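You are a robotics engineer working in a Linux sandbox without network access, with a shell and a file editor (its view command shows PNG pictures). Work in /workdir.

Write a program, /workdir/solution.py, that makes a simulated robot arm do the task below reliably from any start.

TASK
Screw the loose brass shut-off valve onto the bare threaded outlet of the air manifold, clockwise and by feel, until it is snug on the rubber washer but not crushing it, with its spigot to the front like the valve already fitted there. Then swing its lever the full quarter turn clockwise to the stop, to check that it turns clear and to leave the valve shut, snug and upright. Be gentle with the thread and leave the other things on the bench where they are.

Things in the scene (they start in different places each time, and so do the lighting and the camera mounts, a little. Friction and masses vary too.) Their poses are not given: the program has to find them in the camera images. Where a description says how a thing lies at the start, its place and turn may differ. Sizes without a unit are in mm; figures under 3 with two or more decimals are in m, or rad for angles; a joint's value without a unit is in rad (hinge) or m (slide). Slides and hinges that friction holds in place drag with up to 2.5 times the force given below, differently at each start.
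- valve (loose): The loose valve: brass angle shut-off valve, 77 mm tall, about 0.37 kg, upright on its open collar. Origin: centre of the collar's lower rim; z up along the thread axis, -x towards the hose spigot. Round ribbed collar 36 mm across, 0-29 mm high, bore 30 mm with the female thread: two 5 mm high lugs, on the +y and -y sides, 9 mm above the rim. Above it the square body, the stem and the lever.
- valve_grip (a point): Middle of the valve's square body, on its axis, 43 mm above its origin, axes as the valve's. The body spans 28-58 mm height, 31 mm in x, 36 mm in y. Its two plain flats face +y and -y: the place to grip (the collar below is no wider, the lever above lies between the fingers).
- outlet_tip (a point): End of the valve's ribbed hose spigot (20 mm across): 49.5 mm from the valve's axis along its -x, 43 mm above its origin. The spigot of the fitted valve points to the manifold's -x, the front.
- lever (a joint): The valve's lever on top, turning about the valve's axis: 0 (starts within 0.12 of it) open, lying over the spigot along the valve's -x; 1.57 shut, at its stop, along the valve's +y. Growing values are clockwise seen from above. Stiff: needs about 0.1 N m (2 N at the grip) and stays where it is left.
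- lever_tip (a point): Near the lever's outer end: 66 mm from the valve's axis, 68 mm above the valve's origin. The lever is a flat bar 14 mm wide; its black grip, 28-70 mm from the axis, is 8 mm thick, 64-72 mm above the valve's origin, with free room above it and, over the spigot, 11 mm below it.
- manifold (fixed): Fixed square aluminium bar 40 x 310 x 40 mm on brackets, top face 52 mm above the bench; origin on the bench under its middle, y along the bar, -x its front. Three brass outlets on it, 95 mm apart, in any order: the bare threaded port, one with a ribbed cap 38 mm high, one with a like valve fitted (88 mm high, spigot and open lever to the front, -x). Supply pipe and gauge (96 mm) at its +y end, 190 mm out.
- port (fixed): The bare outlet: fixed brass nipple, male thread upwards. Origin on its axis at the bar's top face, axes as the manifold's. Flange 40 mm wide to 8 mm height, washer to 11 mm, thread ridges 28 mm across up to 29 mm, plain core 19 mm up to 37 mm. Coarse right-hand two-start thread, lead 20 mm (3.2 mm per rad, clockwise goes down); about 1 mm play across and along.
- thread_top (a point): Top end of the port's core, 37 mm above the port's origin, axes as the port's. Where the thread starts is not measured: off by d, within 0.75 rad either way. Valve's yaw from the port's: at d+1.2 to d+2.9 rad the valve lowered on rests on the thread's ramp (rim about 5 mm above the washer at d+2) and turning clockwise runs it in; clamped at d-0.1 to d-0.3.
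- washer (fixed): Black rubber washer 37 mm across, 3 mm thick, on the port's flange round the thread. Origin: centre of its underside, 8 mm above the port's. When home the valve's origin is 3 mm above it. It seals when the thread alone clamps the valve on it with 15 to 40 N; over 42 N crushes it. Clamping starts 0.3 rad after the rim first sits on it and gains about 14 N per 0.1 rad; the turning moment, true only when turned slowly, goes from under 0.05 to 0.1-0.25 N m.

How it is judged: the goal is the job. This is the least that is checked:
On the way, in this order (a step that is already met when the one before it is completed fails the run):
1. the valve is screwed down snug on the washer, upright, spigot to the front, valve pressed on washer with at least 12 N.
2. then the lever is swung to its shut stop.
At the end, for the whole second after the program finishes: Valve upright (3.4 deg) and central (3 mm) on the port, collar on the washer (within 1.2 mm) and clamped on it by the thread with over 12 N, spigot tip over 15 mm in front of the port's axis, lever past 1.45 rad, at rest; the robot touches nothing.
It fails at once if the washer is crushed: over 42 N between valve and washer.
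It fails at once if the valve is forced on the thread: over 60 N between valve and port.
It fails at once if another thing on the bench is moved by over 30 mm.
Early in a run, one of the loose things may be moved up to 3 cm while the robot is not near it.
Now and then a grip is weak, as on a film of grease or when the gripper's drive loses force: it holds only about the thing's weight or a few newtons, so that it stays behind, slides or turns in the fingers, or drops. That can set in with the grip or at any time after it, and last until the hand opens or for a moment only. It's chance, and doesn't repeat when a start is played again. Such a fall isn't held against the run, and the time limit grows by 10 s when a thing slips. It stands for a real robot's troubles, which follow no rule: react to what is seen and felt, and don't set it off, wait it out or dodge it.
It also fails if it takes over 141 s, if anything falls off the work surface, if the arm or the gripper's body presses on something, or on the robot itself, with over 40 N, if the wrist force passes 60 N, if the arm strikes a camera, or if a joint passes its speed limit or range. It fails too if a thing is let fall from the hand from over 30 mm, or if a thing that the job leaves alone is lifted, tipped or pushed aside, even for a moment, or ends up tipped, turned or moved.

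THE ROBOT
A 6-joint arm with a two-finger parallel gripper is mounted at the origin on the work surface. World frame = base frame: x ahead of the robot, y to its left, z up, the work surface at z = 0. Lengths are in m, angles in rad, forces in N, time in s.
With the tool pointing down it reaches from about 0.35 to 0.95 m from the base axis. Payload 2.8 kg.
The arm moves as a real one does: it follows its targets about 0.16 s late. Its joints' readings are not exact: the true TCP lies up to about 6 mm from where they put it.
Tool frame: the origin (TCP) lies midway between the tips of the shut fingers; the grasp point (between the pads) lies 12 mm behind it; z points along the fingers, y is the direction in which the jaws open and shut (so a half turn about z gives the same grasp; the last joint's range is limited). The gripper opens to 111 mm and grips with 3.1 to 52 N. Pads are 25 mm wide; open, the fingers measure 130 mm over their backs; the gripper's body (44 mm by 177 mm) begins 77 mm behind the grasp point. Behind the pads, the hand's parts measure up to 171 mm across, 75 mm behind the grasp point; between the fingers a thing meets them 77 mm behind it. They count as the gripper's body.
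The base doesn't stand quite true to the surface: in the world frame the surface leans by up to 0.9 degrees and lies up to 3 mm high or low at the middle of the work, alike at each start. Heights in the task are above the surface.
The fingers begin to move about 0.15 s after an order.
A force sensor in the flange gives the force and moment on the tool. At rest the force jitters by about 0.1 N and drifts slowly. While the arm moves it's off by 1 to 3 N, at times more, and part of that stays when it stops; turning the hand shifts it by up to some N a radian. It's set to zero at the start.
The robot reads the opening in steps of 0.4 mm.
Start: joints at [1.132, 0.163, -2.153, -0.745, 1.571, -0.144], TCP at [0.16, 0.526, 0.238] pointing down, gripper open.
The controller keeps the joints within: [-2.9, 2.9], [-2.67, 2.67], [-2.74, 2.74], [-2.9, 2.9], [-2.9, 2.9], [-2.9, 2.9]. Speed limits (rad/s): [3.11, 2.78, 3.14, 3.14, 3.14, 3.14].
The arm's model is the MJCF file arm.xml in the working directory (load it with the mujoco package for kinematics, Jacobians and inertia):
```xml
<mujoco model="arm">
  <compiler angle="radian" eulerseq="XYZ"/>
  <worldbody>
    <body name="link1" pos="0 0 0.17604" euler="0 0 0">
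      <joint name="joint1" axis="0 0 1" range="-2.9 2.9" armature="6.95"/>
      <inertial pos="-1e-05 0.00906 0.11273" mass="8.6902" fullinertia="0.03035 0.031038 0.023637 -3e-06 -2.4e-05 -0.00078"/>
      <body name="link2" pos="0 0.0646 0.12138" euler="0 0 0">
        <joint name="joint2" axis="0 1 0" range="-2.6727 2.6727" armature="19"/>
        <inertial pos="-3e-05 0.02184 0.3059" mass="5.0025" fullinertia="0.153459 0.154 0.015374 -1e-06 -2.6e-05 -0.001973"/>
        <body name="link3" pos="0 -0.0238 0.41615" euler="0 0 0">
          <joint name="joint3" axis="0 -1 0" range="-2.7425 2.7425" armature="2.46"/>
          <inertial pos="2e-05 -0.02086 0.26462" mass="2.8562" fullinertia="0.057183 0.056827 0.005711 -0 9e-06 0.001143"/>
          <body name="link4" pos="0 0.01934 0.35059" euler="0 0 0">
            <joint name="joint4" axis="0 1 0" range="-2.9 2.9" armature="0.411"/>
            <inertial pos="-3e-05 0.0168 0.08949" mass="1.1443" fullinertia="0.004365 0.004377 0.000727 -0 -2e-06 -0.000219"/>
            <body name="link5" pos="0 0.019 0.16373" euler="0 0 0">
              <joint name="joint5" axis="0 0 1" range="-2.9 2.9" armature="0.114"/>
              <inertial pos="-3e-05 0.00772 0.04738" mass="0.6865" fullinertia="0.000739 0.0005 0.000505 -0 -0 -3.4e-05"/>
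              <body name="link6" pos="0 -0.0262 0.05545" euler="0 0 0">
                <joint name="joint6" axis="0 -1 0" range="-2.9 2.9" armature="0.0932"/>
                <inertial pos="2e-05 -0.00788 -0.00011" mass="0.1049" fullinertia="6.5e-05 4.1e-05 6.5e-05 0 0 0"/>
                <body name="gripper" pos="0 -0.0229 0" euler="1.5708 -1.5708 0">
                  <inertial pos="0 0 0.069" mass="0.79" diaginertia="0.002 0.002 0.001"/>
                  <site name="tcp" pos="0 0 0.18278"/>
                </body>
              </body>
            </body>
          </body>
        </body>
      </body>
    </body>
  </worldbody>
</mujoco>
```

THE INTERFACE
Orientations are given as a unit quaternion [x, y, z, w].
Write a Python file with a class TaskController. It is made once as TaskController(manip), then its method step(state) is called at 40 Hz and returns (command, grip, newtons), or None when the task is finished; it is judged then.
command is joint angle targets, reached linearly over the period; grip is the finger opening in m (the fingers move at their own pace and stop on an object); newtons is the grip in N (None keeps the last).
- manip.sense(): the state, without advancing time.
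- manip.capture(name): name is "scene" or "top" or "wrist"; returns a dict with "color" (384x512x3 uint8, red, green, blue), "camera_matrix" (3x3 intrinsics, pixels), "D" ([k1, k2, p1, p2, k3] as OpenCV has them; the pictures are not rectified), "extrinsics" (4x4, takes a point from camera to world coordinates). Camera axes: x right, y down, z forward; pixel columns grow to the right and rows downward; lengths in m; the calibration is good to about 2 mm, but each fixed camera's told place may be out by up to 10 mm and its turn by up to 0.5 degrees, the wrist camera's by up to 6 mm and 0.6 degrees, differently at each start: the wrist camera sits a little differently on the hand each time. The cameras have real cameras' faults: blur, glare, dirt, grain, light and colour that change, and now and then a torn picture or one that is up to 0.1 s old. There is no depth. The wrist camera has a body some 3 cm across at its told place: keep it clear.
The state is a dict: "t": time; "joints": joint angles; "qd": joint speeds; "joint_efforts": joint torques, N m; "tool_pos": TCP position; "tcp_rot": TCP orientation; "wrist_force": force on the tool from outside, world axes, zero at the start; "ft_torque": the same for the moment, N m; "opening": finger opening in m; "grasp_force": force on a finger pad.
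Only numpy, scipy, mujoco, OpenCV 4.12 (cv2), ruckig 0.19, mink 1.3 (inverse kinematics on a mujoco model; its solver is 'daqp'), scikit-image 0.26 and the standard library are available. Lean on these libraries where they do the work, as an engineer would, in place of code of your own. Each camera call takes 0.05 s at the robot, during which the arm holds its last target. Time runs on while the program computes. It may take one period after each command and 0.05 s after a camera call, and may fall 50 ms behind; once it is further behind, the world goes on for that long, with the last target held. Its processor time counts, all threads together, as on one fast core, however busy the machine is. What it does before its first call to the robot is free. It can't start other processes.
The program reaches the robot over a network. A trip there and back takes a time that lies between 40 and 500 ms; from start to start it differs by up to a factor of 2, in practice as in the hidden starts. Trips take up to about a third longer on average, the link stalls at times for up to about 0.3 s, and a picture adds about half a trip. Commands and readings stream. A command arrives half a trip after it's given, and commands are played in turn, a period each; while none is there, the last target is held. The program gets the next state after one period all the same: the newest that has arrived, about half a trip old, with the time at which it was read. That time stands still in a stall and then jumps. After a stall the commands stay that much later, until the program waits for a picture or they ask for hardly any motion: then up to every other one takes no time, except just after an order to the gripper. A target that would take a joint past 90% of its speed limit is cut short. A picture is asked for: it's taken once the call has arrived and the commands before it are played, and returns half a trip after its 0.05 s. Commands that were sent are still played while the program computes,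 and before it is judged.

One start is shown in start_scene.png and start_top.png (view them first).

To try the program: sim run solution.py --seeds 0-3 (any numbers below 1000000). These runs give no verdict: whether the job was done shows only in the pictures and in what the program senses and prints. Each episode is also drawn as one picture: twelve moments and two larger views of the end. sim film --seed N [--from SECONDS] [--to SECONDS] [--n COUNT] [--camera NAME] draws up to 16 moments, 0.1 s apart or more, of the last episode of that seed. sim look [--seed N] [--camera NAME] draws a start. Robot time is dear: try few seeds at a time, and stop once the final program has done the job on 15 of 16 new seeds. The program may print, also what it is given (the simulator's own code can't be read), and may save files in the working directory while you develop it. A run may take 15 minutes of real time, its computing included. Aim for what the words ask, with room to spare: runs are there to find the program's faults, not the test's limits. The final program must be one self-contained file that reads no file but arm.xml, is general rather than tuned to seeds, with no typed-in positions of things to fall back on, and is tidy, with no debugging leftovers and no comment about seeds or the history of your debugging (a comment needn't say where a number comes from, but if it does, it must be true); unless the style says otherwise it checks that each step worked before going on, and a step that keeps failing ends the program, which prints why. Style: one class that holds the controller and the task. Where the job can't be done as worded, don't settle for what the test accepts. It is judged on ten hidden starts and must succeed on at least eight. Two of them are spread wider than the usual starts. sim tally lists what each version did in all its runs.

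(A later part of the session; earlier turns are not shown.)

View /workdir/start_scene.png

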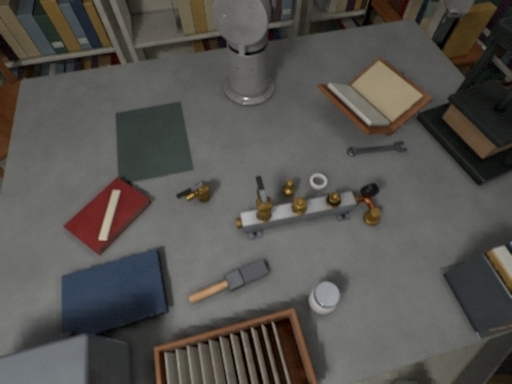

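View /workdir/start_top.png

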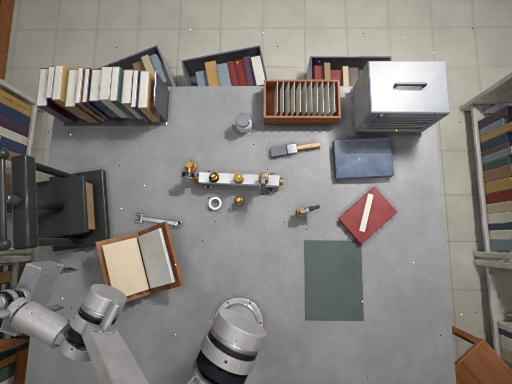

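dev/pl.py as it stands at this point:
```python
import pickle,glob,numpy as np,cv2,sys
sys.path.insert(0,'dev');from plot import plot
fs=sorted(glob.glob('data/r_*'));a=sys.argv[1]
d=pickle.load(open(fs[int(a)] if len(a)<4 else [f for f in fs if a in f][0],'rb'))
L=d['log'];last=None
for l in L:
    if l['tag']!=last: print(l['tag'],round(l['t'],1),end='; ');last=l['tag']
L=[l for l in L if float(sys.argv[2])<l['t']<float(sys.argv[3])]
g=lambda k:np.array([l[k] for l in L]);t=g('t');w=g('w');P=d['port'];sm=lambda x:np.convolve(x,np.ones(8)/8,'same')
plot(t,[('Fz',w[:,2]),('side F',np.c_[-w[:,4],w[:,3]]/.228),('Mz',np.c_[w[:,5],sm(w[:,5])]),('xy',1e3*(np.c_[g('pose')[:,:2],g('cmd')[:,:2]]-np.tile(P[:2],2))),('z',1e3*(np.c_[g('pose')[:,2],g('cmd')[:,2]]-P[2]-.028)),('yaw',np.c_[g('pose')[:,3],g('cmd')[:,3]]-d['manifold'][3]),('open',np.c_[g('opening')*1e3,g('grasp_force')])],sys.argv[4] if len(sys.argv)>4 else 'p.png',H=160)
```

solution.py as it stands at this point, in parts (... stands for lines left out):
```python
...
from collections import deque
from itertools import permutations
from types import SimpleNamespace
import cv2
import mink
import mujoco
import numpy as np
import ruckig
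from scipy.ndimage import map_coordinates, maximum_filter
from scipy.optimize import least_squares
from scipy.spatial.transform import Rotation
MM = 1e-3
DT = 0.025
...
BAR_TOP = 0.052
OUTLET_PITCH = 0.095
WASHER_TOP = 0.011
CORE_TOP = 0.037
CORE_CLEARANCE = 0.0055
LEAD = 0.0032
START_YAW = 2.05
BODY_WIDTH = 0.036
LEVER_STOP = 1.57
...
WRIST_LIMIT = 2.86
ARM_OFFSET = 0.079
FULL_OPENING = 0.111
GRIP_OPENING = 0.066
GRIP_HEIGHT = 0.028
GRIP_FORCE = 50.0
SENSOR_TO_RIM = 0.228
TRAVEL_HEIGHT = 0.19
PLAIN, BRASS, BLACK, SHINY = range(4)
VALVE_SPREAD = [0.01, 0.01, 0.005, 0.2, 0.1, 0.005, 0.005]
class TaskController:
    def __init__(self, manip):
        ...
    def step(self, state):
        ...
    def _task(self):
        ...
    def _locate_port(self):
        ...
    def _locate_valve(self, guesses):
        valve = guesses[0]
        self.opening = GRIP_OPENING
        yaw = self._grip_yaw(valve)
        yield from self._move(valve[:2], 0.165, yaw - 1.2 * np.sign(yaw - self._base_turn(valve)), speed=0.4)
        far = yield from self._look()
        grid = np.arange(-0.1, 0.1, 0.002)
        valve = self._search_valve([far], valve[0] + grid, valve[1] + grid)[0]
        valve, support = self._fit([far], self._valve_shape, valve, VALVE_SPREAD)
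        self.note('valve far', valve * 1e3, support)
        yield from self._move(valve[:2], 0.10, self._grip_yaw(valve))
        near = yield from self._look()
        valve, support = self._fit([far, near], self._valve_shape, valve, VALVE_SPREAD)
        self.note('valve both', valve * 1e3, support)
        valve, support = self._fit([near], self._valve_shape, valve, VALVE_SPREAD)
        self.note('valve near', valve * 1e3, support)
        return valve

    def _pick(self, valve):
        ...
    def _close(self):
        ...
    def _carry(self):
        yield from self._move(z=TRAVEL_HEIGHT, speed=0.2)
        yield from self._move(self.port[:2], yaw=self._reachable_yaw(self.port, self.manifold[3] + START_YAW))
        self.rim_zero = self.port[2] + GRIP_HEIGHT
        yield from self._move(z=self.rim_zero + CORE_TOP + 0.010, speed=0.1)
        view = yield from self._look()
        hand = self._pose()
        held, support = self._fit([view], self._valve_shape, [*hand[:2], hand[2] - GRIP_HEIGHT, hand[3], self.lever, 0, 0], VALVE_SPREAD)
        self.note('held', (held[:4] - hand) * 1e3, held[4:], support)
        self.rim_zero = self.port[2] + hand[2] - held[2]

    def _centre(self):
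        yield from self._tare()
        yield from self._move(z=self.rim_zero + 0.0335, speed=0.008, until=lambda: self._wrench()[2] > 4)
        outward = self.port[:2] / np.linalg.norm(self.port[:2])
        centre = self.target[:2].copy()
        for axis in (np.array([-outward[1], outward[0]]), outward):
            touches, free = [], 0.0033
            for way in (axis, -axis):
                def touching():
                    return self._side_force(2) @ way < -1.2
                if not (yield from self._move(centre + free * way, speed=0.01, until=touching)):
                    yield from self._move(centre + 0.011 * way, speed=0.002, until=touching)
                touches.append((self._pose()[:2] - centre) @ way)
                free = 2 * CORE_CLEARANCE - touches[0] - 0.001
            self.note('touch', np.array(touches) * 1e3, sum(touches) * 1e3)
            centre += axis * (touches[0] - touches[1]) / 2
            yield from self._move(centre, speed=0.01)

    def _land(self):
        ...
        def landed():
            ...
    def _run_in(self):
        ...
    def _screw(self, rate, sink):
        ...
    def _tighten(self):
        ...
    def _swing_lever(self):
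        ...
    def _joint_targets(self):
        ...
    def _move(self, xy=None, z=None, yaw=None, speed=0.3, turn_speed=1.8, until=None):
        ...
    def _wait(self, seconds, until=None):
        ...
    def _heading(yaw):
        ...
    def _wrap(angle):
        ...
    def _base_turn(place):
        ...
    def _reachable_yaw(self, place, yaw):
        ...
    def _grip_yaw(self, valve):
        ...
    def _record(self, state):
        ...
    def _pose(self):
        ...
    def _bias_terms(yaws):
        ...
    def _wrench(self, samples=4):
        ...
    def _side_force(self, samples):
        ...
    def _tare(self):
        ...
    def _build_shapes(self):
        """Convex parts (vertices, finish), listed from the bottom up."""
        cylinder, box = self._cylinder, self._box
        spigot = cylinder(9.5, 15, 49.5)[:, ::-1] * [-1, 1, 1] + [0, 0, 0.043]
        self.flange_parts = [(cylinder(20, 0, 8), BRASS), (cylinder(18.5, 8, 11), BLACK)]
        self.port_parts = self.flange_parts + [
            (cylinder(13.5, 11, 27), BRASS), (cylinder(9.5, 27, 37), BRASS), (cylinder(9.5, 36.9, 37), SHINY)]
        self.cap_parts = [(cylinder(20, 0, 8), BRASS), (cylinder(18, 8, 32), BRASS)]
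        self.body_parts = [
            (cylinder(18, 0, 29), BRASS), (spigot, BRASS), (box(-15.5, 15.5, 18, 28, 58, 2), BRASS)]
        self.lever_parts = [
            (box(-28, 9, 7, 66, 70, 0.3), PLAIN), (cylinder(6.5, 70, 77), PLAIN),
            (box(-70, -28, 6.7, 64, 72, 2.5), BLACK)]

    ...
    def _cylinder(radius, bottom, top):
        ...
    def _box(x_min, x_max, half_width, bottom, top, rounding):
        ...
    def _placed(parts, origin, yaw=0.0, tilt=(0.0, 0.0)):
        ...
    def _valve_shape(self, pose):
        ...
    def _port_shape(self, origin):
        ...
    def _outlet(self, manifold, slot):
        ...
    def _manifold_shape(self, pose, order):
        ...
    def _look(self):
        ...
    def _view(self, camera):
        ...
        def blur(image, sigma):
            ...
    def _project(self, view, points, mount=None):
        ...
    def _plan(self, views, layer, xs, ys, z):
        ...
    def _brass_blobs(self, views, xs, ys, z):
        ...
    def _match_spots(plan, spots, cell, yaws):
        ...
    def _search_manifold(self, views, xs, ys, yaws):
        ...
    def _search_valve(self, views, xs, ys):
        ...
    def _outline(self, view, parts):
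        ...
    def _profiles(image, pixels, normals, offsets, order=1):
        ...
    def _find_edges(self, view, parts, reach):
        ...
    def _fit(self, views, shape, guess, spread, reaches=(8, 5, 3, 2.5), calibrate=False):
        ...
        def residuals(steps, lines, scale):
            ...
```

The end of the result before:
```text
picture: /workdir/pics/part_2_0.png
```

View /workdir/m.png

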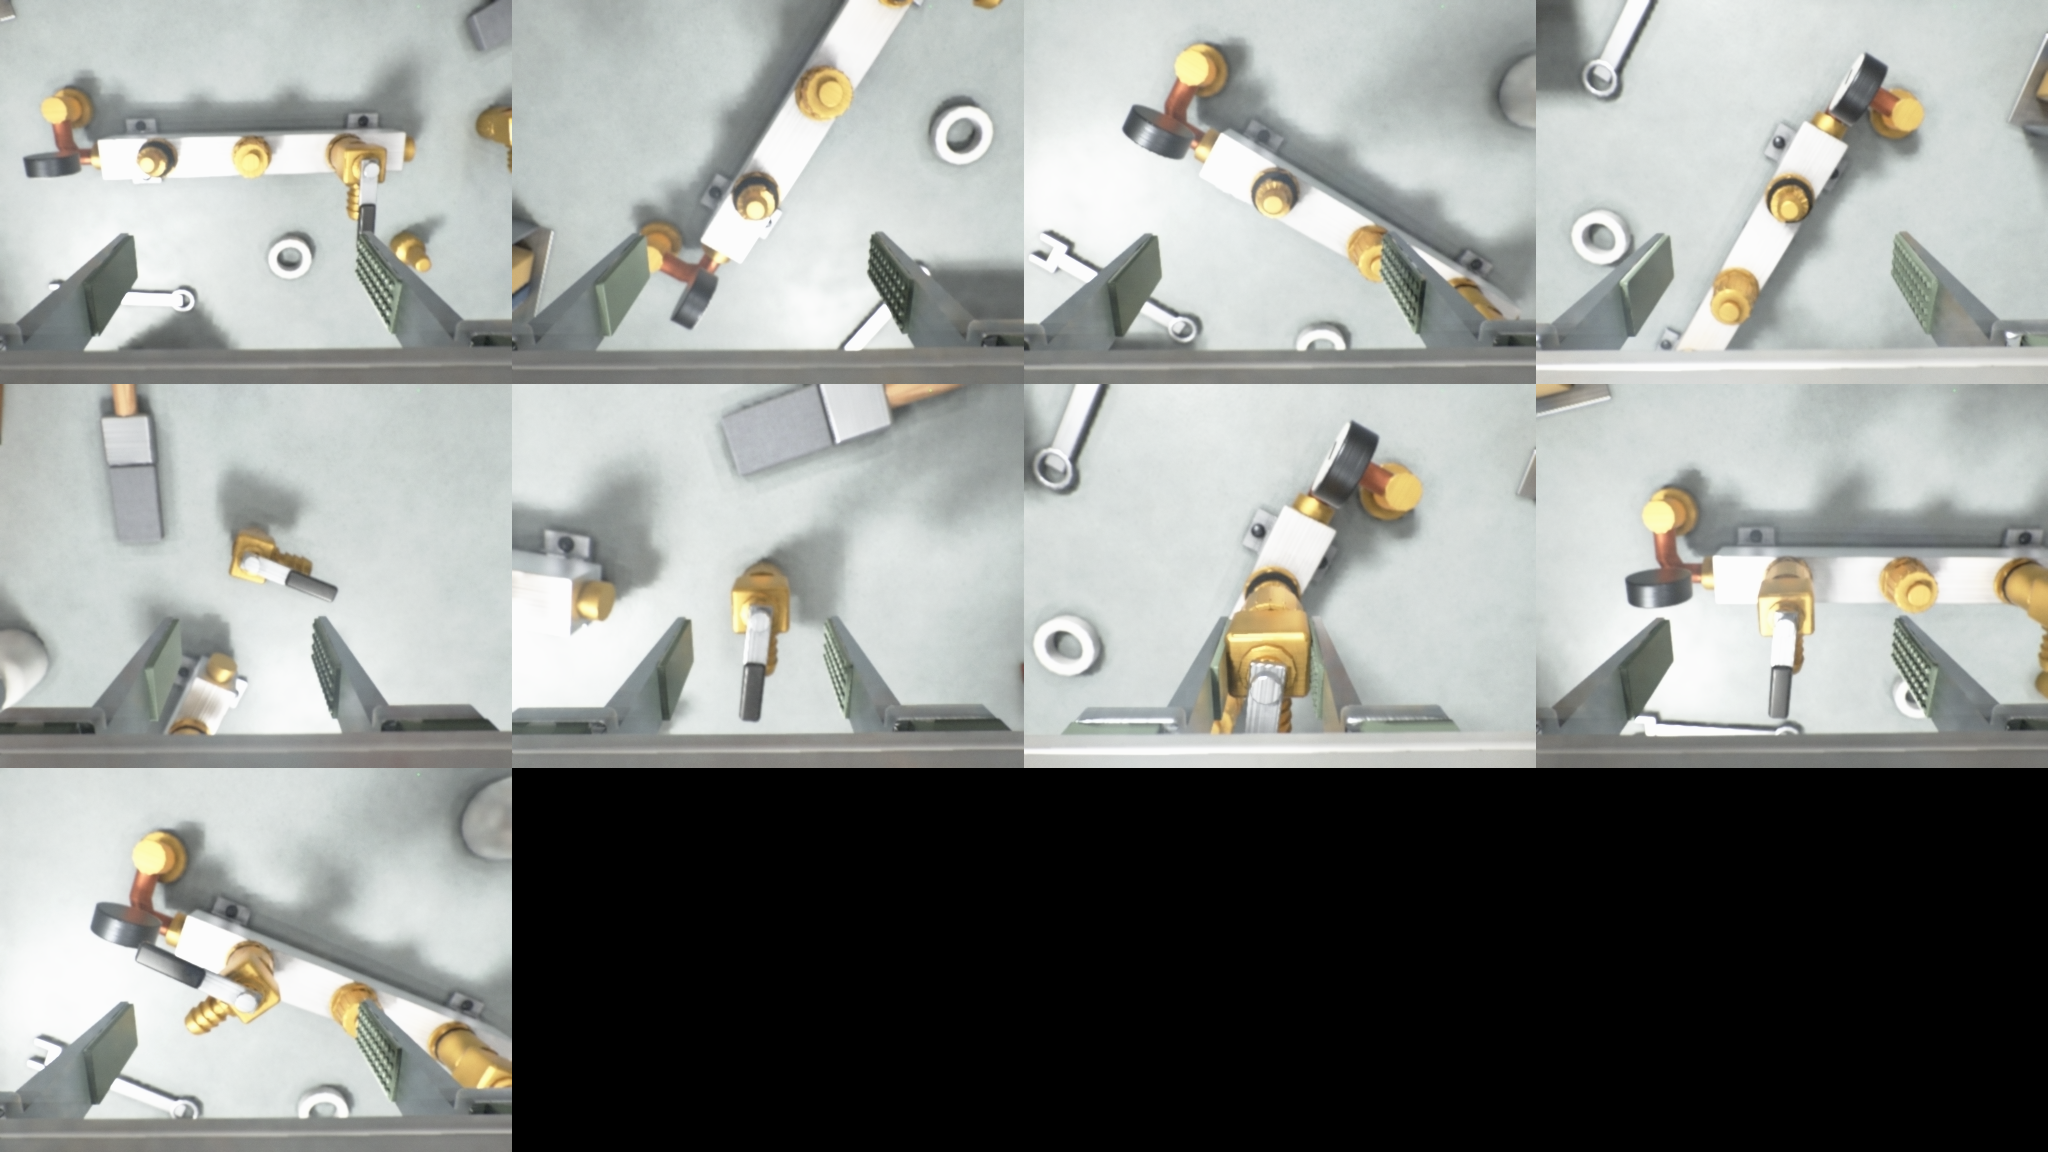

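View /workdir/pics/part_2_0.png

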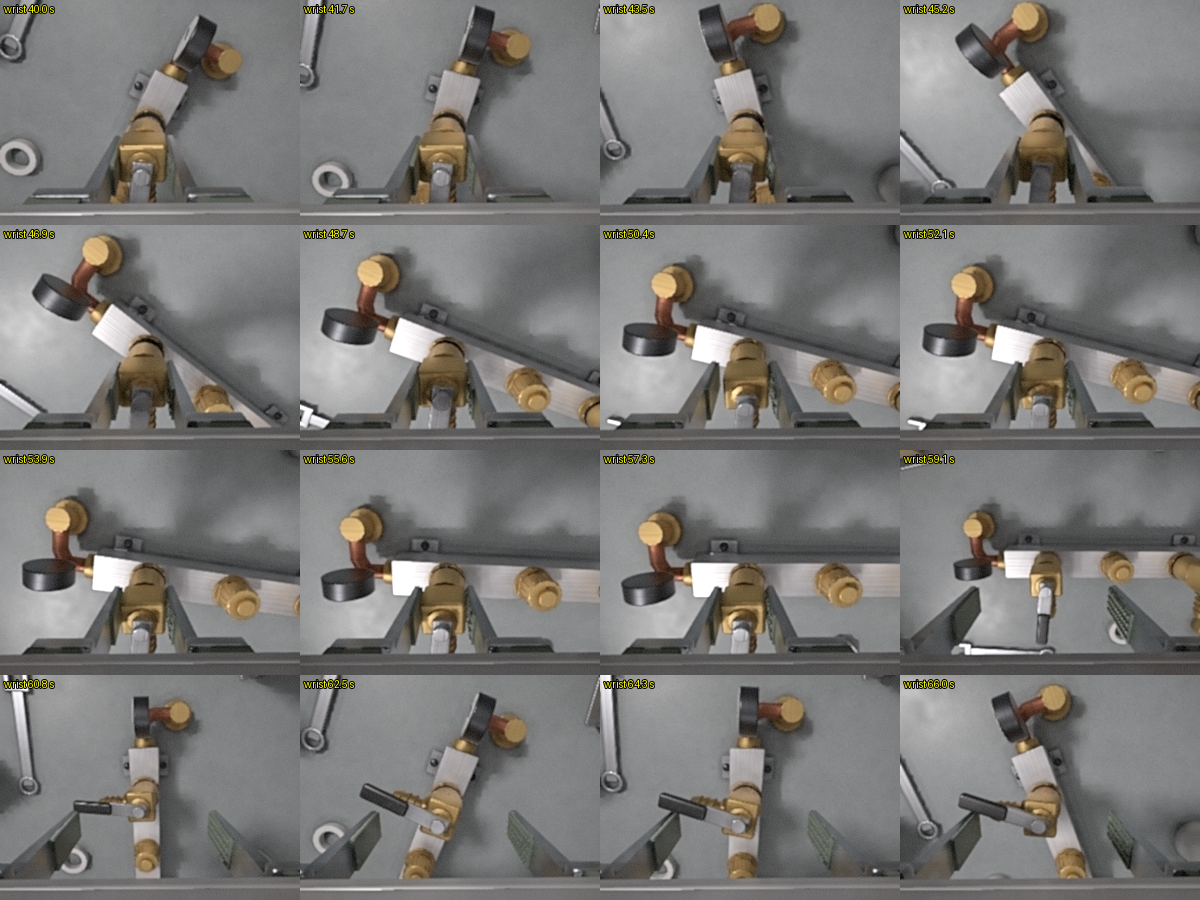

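```bash
cd /workdir; cat > dev/off.py <<'EOF'
import pickle,glob,sys,time;sys.path.insert(0,'.');sys.path.insert(0,'dev')
from solution import *
np.set_printoptions(precision=2,suppress=True,linewidth=170)
class M:
    def capture(s,n): return s.c
m=M();V=TaskController(m)
def view(p,n=None):
    m.c=p;v=V._view(n or p['name']);v.rgb=cv2.undistort(p['color'],p['camera_matrix'],p['D']);v.tag=p.get('tag');v.cmd=p.get('cmd');return v
def load(pat,i=-1): return pickle.load(open(sorted(glob.glob(f'data/{pat}*'))[i],'rb'))
def wrist(d): return [view(p) for p in d['pics'] if p['name']=='wrist']
def overlay(view,parts,ctr,half=60,size=480):
    Z=size/2/half;e=V._find_edges(view,parts,3);c=V._project(view,np.array([ctr]))[0].astype(int)-half
    im=cv2.warpAffine(view.rgb[...,::-1],np.array([[Z,0,-c[0]*Z],[0,Z,-c[1]*Z]],float),(size,)*2,flags=cv2.INTER_CUBIC).copy()
    for a,b,w in zip(e.pixels,e.targets,e.weights):
        if w>0: cv2.circle(im,tuple(((b-c)*Z).round().astype(int)),1,(255,0,0),-1)
        cv2.circle(im,tuple(((a-c)*Z).round().astype(int)),1,(0,0,255),-1)
    return im
def sheet(ims,n=4,fn='m.png'):
    ims=list(ims)
    while len(ims)%n: ims.append(ims[0]*0)
    cv2.imwrite(fn,np.vstack([np.hstack(ims[i:i+n]) for i in range(0,len(ims),n)]))
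EOF
cat > dev/t8.py <<'EOF'
from off import *
W=wrist(load('e1_'));W2=wrist(load('e2_'));W3=wrist(load('r_',0))
c,b=V._cylinder,V._box
def port(p):
    q=p[3:]*1e3
    return V._placed([(c(q[0],0,8),BRASS),(c(q[1],8,11),BLACK),(c(q[2],11,27),BRASS),(c(9.5,27,33),BRASS),(c(q[3],36.9,37),SHINY)],p[:3])
def valve(p):
    q=p[7:]*1e3
    sp=c(q[0],15,49)[:,::-1]*[-1,1,1]+[0,0,.043]
    return V._placed([(c(q[1],0,29),BRASS),(sp,BRASS),(b(-q[2],q[2],q[3],28,58,2),BRASS)],p[:3],p[3],p[5:7])+V._placed([(b(-28,q[4],q[5],66,70,.3),PLAIN),(c(6.5,70,77),PLAIN),(b(-q[6],-q[7],q[8],64,72,2.5),BLACK)],p[:3],p[3]-p[4],p[5:7])
pv=W[6:13]+W[:1]+W2[:4]+W2[9:11]+W3[:4]
p0=np.r_[.6035,.192,.053,np.array([20,18.5,13.5,6.8])*1e-3]
p,s=V._fit(pv,port,p0,[.01]*3+[.001]*4,(6,4,3,3,2.5),True);print(p*1e3,V.mount*1e3,s)
vs=W[1:6]+W2[4:7]+W3[4:6]
v0=np.r_[.545,-.175,.006,-.03,.11,0,0,np.array([9.5,18,15.5,18,9,7,70,28,6.7])*1e-3]
v,s=V._fit(vs,valve,v0,VALVE_SPREAD+[.001]*9,(6,4,3,3,2.5));print(v*1e3,s)
j,s=V._fit(vs+pv,lambda x:port(x[:7])+valve(x[7:]),np.r_[p,v],[.01]*3+[.001]*4+VALVE_SPREAD+[.001]*9,(4,3,3,2.5),True);print(j[:7]*1e3,j[7:]*1e3,V.mount*1e3,s)
v,s=V._fit(vs,valve,j[7:],VALVE_SPREAD+[.001]*9,(6,4,3,3,2.5),True);print(v*1e3,V.mount*1e3,s)
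sheet([overlay(w,port(p),p[:3]+[0,0,.015],45) for w in (W2[1],W2[3],W2[9],W2[10])]+[overlay(w,valve(v),v[:3]+[-.01,0,.045],75) for w in (W[3],W[4],W[5],W2[6])])
for y in (-.6,-.9): print(V._fit([W3[-1]],V._valve_shape,[.6035,.1917,.0634,y,1.85+y,0,0],VALVE_SPREAD))
EOF
python dev/t8.py
```

View /workdir/m.png

```text
[603.4  192.04  52.7   20.32  18.36  13.34   6.27] [-1.94 -3.8  -1.17  1.    4.23 -0.79] 0.6712152149322299
[ 546.43 -175.55    6.11  -20.36  126.03  -10.21   -3.87    8.99   17.3    14.4    17.48    7.51    7.08   69.51   29.65    6.71] 0.6966005418476845
[603.41 191.96  51.65  20.44  18.44  13.42   6.28] [ 546.44 -175.69    4.99  -20.09  123.67  -15.16   -4.4     9.09   17.3    14.53   17.52    7.58    7.06   69.93   29.78    6.75] [-2.97 -4.72 -1.48 -1.38  8.47  0.3 ] 0.6779929100676819
[ 546.53 -175.83    4.29  -18.07  124.15  -15.77   -6.35    9.07   17.39   14.49   17.57    7.67    7.06   70.07   29.85    6.79] [-2.95 -5.1  -1.25 -1.75  8.66 -1.71] 0.7059746311567813
(array([ 0.6 ,  0.19,  0.06, -0.73,  1.12, -0.  , -0.  ]), 0.6545099300758084)
(array([ 0.6 ,  0.19,  0.06, -0.73,  1.12, -0.  , -0.  ]), 0.6566594211578382)
```

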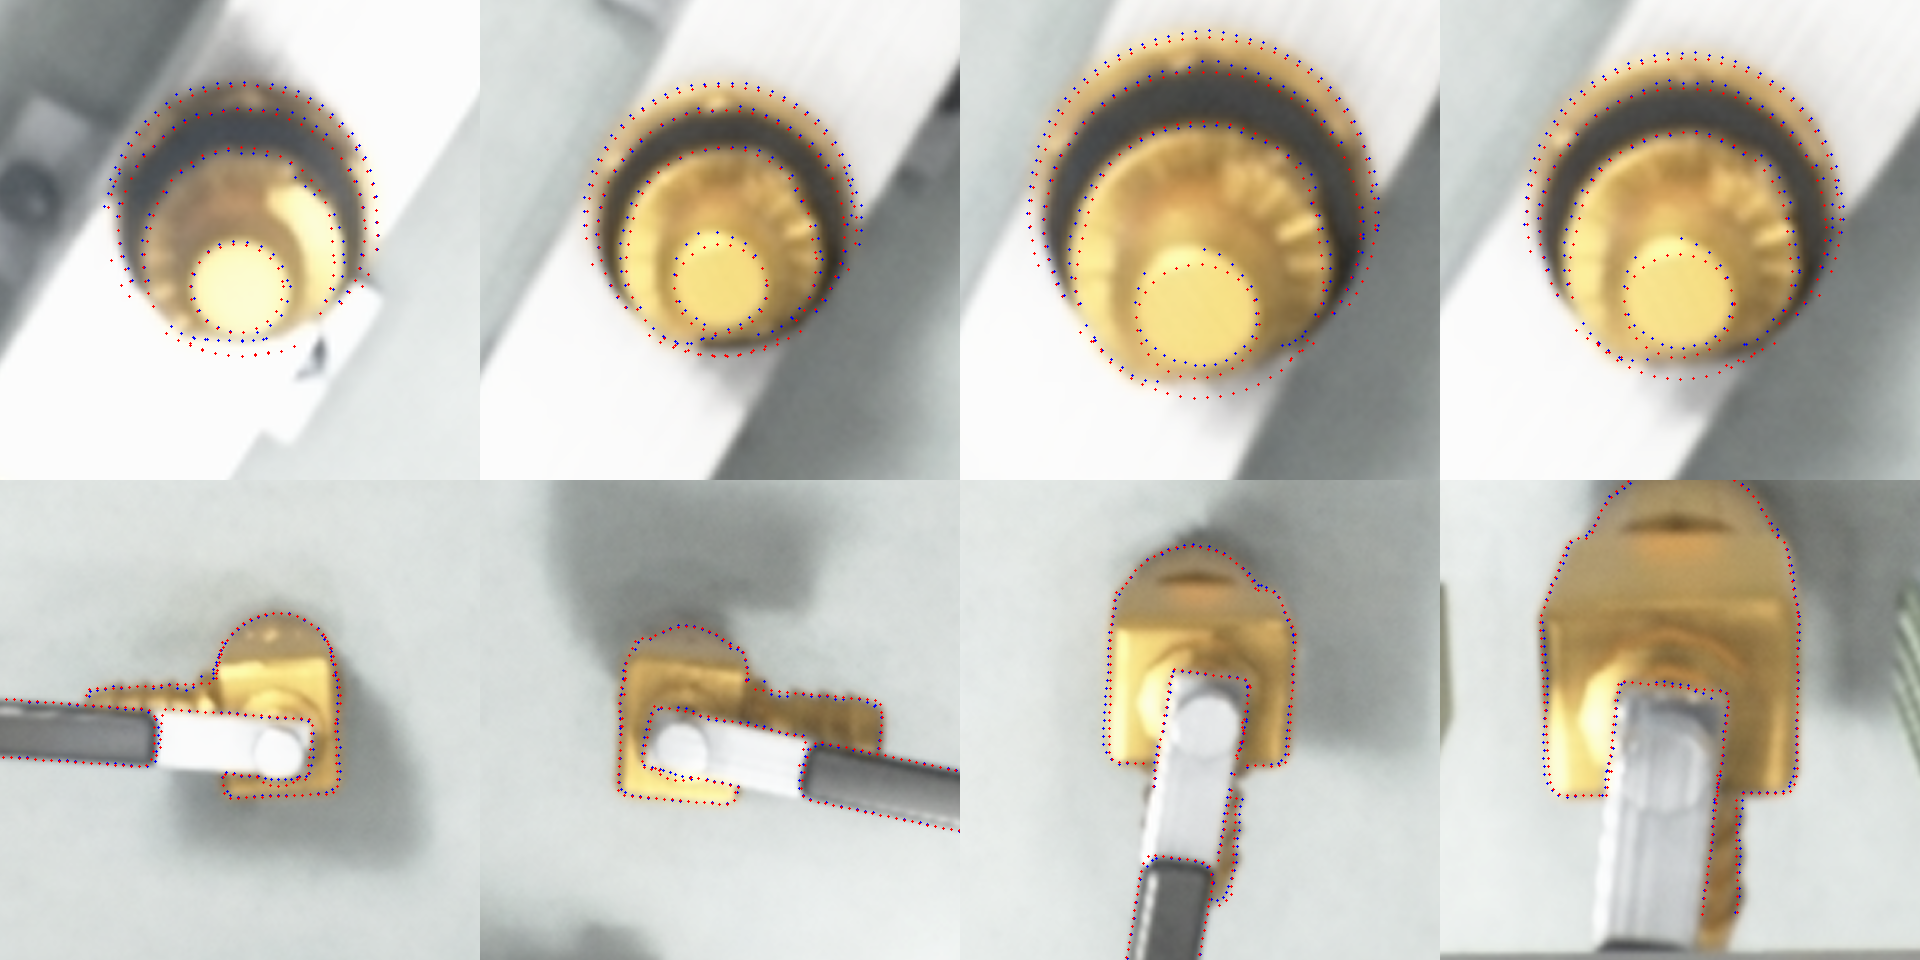

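```bash
cd /workdir; python - <<'EOF'
s=open('solution.py').read()
def rep(a,b):
    global s
    assert a in s,a
    s=s.replace(a,b)
rep("cylinder(9.5, 15, 49.5)","cylinder(9.1, 15, 49)")
rep("[(cylinder(20, 0, 8), BRASS), (cylinder(18.5, 8, 11), BLACK)]","[(cylinder(20.3, 0, 8), BRASS), (cylinder(18.5, 8, 11), BLACK)]")
rep("(cylinder(13.5, 11, 27), BRASS), (cylinder(9.5, 27, 37), BRASS), (cylinder(9.5, 36.9, 37), SHINY)]","(cylinder(13.4, 11, 23), BRASS), (cylinder(9.5, 23, 32), BRASS), (cylinder(6.5, 36.9, 37), SHINY)]")
rep("(cylinder(18, 0, 29), BRASS), (spigot, BRASS), (box(-15.5, 15.5, 18, 28, 58, 2), BRASS)]","(cylinder(17.4, 0, 29), BRASS), (spigot, BRASS), (box(-14.5, 14.5, 17.55, 28, 58, 2), BRASS)]")
rep("box(-28, 9, 7, 66, 70, 0.3)","box(-30, 7.6, 7, 66, 70, 0.3)")
rep("box(-70, -28, 6.7, 64, 72, 2.5)","box(-70, -29.8, 6.75, 64, 72, 2.5)")
rep("""        valve, support = self._fit([near], self._valve_shape, valve, VALVE_SPREAD)
        self.note('valve near', valve * 1e3, support)
""","""        self.note('valve near', self._fit([near], self._valve_shape, valve, VALVE_SPREAD)[0] * 1e3)
""")
rep("        self.rim_zero = self.port[2] + hand[2] - held[2]\n","")
rep("self.rim_zero + 0.0335","self.rim_zero + 0.0325")
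rep("""            yield from self._move(centre, speed=0.01)
""","""            yield from self._move(centre, speed=0.01)
            yield from self._wait(1.5, until=lambda: np.linalg.norm(self._pose()[:2] - centre) < 0.0025)
""")
open('solution.py','w').write(s)
EOF
sed -i 's/(c(q\[2\],11,27),BRASS),(c(9.5,27,33),BRASS)/(c(q[2],11,23),BRASS),(c(9.5,23,32),BRASS)/' dev/t8.py; python dev/t8.py
cat > dev/x1.py <<'EOF'
def _tighten(self):
    self.opening = 0.042
    yield from self._wait(0.6)
    yield from self._tare()
    yield from self._close()
    yield from self._wait(0.3)
    self.note('regrip', self._wrench(8), self._side_force(8))
    while self._wrench(8)[5] < 0.12 and self._pose()[3] - self.manifold[3] > -1.15:
        self._screw(0.05 * (self.stale_ticks < 4), 0.0)
        yield
    yield from self._wait(1.0)
    self.note('tight', self._pose()[3] - self.manifold[3], self._wrench(8))
    self.opening = 0.042
    yield from self._wait(0.6)
    yield from self._tare()
    yield from self._close()
    yield from self._move(yaw=self.target[3]-.04,turn_speed=.03)
    yield from self._wait(0.6)
    self.note('again', self._pose()[3] - self.manifold[3], self._wrench(8))
    yield from self._move(z=self.target[2]+.001,speed=.005)
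    yield from self._wait(3.5)
    self.note('pulled', self._pose()[3] - self.manifold[3], self._wrench(8))
    yield from self._move(yaw=self.target[3]-.04,turn_speed=.03)
    yield from self._wait(0.6)
    self.note('pulled, turned', self._pose()[3] - self.manifold[3], self._wrench(8))
    self.opening = 0.046
    yield from self._wait(0.8)
    seat=self.port[2]+WASHER_TOP
    for h in (.056,.058,.060,.062,.064,.066,.068,.070,.072):
        yield from self._move(self.port[:2],z=seat+h,speed=.02)
        yield from self._wait(.5)
        yield from self._close(); self.note(h,(self._pose()[2]-seat)*1e3,self._wrench(4))
        self.opening=.046; yield from self._wait(.7)
    yield from self._look()
    raise RuntimeError('done')
TaskController._tighten=_tighten
EOF
cat solution.py dev/wrap.py dev/x1.py > dev/logged.py; sim run dev/logged.py --seeds 0;  python dev/pl.py -1 24 75
```

View /workdir/p.png

```text
[603.38 192.03  52.87  20.52  18.41  13.64   6.28] [-2.36 -3.76 -1.02  1.84  5.77 -1.77] 0.6683549127418613
[ 546.44 -175.51    5.54  -19.22  125.57  -10.48   -4.1     9.04   17.34   14.46   17.47    7.48    7.06   69.59   29.64    6.72] 0.704058700104361
[603.4  191.96  52.03  20.61  18.49  13.7    6.3 ] [ 546.51 -175.7     4.75  -19.8   123.71  -15.3    -5.32    9.09   17.3    14.54   17.5     7.58    7.06   69.95   29.78    6.75] [-3.   -4.69 -1.3  -0.96  8.51  0.05] 0.6749030555267452
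[ 546.55 -175.83    4.1   -18.01  124.16  -15.76   -6.86    9.07   17.37   14.49   17.57    7.68    7.06   70.07   29.84    6.78] [-2.96 -5.15 -1.05 -1.72  8.69 -1.73] 0.7056633759567743
(array([ 0.6 ,  0.19,  0.06, -0.76,  1.09, -0.  , -0.  ]), 0.6722607961306201)
(array([ 0.6 ,  0.19,  0.06, -0.76,  1.09, -0.  , -0.  ]), 0.6673869866642785)
seed 0: ran (105.2 s, 0.42 s of it while the program computed)
  peaks (forces smoothed over 0.04 s; joint_speed as a share of its limit): {'wrist_N': 35.58, 'joint_speed': 0.57}
  printed:
       4.2 orders [((-1, 0, 1), 0.3), ((-1, 1, 0), 0.24), ((0, -1, 1), 0.24), ((0, 1, -1), 0.53), ((1, -1, 0), 0.33), ((1, 0, -1), 0.63)] [ 0.579  0.1    0.053 -0.22 ]
      11.2 port [603.339 191.929  53.697] [-0.751 -4.194 -1.    -0.967  0.162  0.211] 0.6705780773404728
      14.6 valve far [ 545.998 -174.208    3.799  -26.609  119.494   -0.918    1.04 ] 0.7241991008812579
      16.8 valve both [ 546.349 -175.272    7.55   -28.324  118.794   -1.321    2.15 ] 0.7062717850536251
      16.8 valve near [ 545.935 -175.413    6.405  -21.054  125.995   -3.263    0.15 ]
      19.3 closed 0.03589 49.74659442901611
      23.7 held [  1.82    0.207 -30.479  12.075] [ 0.134  0.005 -0.003] 0.4530638568330166
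      31.6 touch [5.672 5.857] 11.528405796744254
      38.4 touch [4.924 6.676] 11.600099746866395
      47.1 landed 18.754833699521285
      50.3 seated 1.2428675445942279 1.4606813258778537 16.173350529345363 [0.363 0.045 4.599 0.107 0.03  0.004]
      52.6 closed 0.03737 48.35123165947152
      52.9 regrip [ 0.744 -2.384  0.354 -0.421 -0.153  0.007] [ 0.671 -1.846]
      66.4 tight 0.47544041149696137 [  4.627  -6.905 -11.742  -1.352  -0.965   0.16 ]
      68.8 closed 0.03885 47.34211281764999
      70.8 again 0.43469862317545627 [-1.631  1.78   0.712  0.312  0.386  0.027]
      74.5 pulled 0.4346171887870991 [-0.025  1.883  5.858  0.37   0.059  0.025]
      76.6 pulled, turned 0.3948685740779567 [-0.095  2.184  6.699  0.367  0.042  0.089]
      80.0 closed 0.03367 43.322851636621635
      80.0 0.056 56.34597287265031 [-0.081  0.712  1.616  0.179 -0.019 -0.02 ]
      82.5 closed 0.01554 69.53994622430628
      82.5 0.058 60.11966693352833 [-0.782  3.953 20.207  0.91   0.19  -0.056]
      85.0 closed 0.01554 55.82098383010612
      85.0 0.06 60.39122426530816 [-0.064  2.881 11.485  0.697  0.061 -0.034]
      87.6 closed 0.0148 48.87797918789147
      87.6 0.062 62.318092793029244 [-0.646  0.412  0.128  0.145  0.076 -0.007]
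      90.1 closed 0.013689999999999999 47.17525218577066
      90.1 0.064 64.1347254514159 [-0.703  1.246 -0.021  0.202  0.127 -0.019]
      92.7 closed 0.01184 55.37653571850228
      92.7 0.066 66.17168090354508 [-0.556  0.795  1.203  0.163  0.11  -0.027]
      95.2 closed 0.01036 52.442701626059005
      95.2 0.068 68.0778395492161 [-0.324  0.372  2.304 -0.041  0.012 -0.   ]
      97.8 closed 0.00925 50.01239821314812
      97.8 0.07 70.65326339689115 [-0.049  0.664  0.74   0.086  0.036  0.002]
     102.0 closed 0.00037 0.0
     102.0 0.072 71.99610807992751 [-0.002  0.059 -0.58  -0.005  0.007 -0.002]
    Stopped at 103.1 s: done
    data/r_1799218736710.pkl
seed 0 drawn, picture: /workdir/pics/film_19_0.png
1 run
 0.0; _locate_port 1.7; _locate_port/_look 3.7; _locate_port 4.2; _locate_port/_look 6.0; _locate_port 6.4; _locate_port/_look 8.3; _locate_port 8.8; _locate_port/_look 10.8; _locate_valve 11.2; _locate_valve/_look 14.1; _locate_valve 14.6; _locate_valve/_look 16.4; _pick 16.8; _pick/_close 18.3; _carry 19.3; _carry/_look 23.2; _centre/_tare 23.7; _centre 25.1; _land/_tare 39.4; _land 40.3; _run_in 47.1; _tighten 50.3; _tighten/_tare 50.9; _tighten/_close 51.8; _tighten 52.6; _tighten/_tare 67.1; _tighten/_close 68.0; _tighten 68.8; _tighten/_close 78.9; _tighten 80.0; _tighten/_close 81.5; _tighten 82.5; _tighten/_close 84.0; _tighten 85.0; _tighten/_close 86.5; _tighten 87.6; _tighten/_close 89.1; _tighten 90.1; _tighten/_close 91.6; _tighten 92.7; _tighten/_close 94.2; _tighten 95.2; _tighten/_close 96.7; _tighten 97.8; _tighten/_close 99.2; _tighten 102.0; _tighten/_look 102.8;  103.1;
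```

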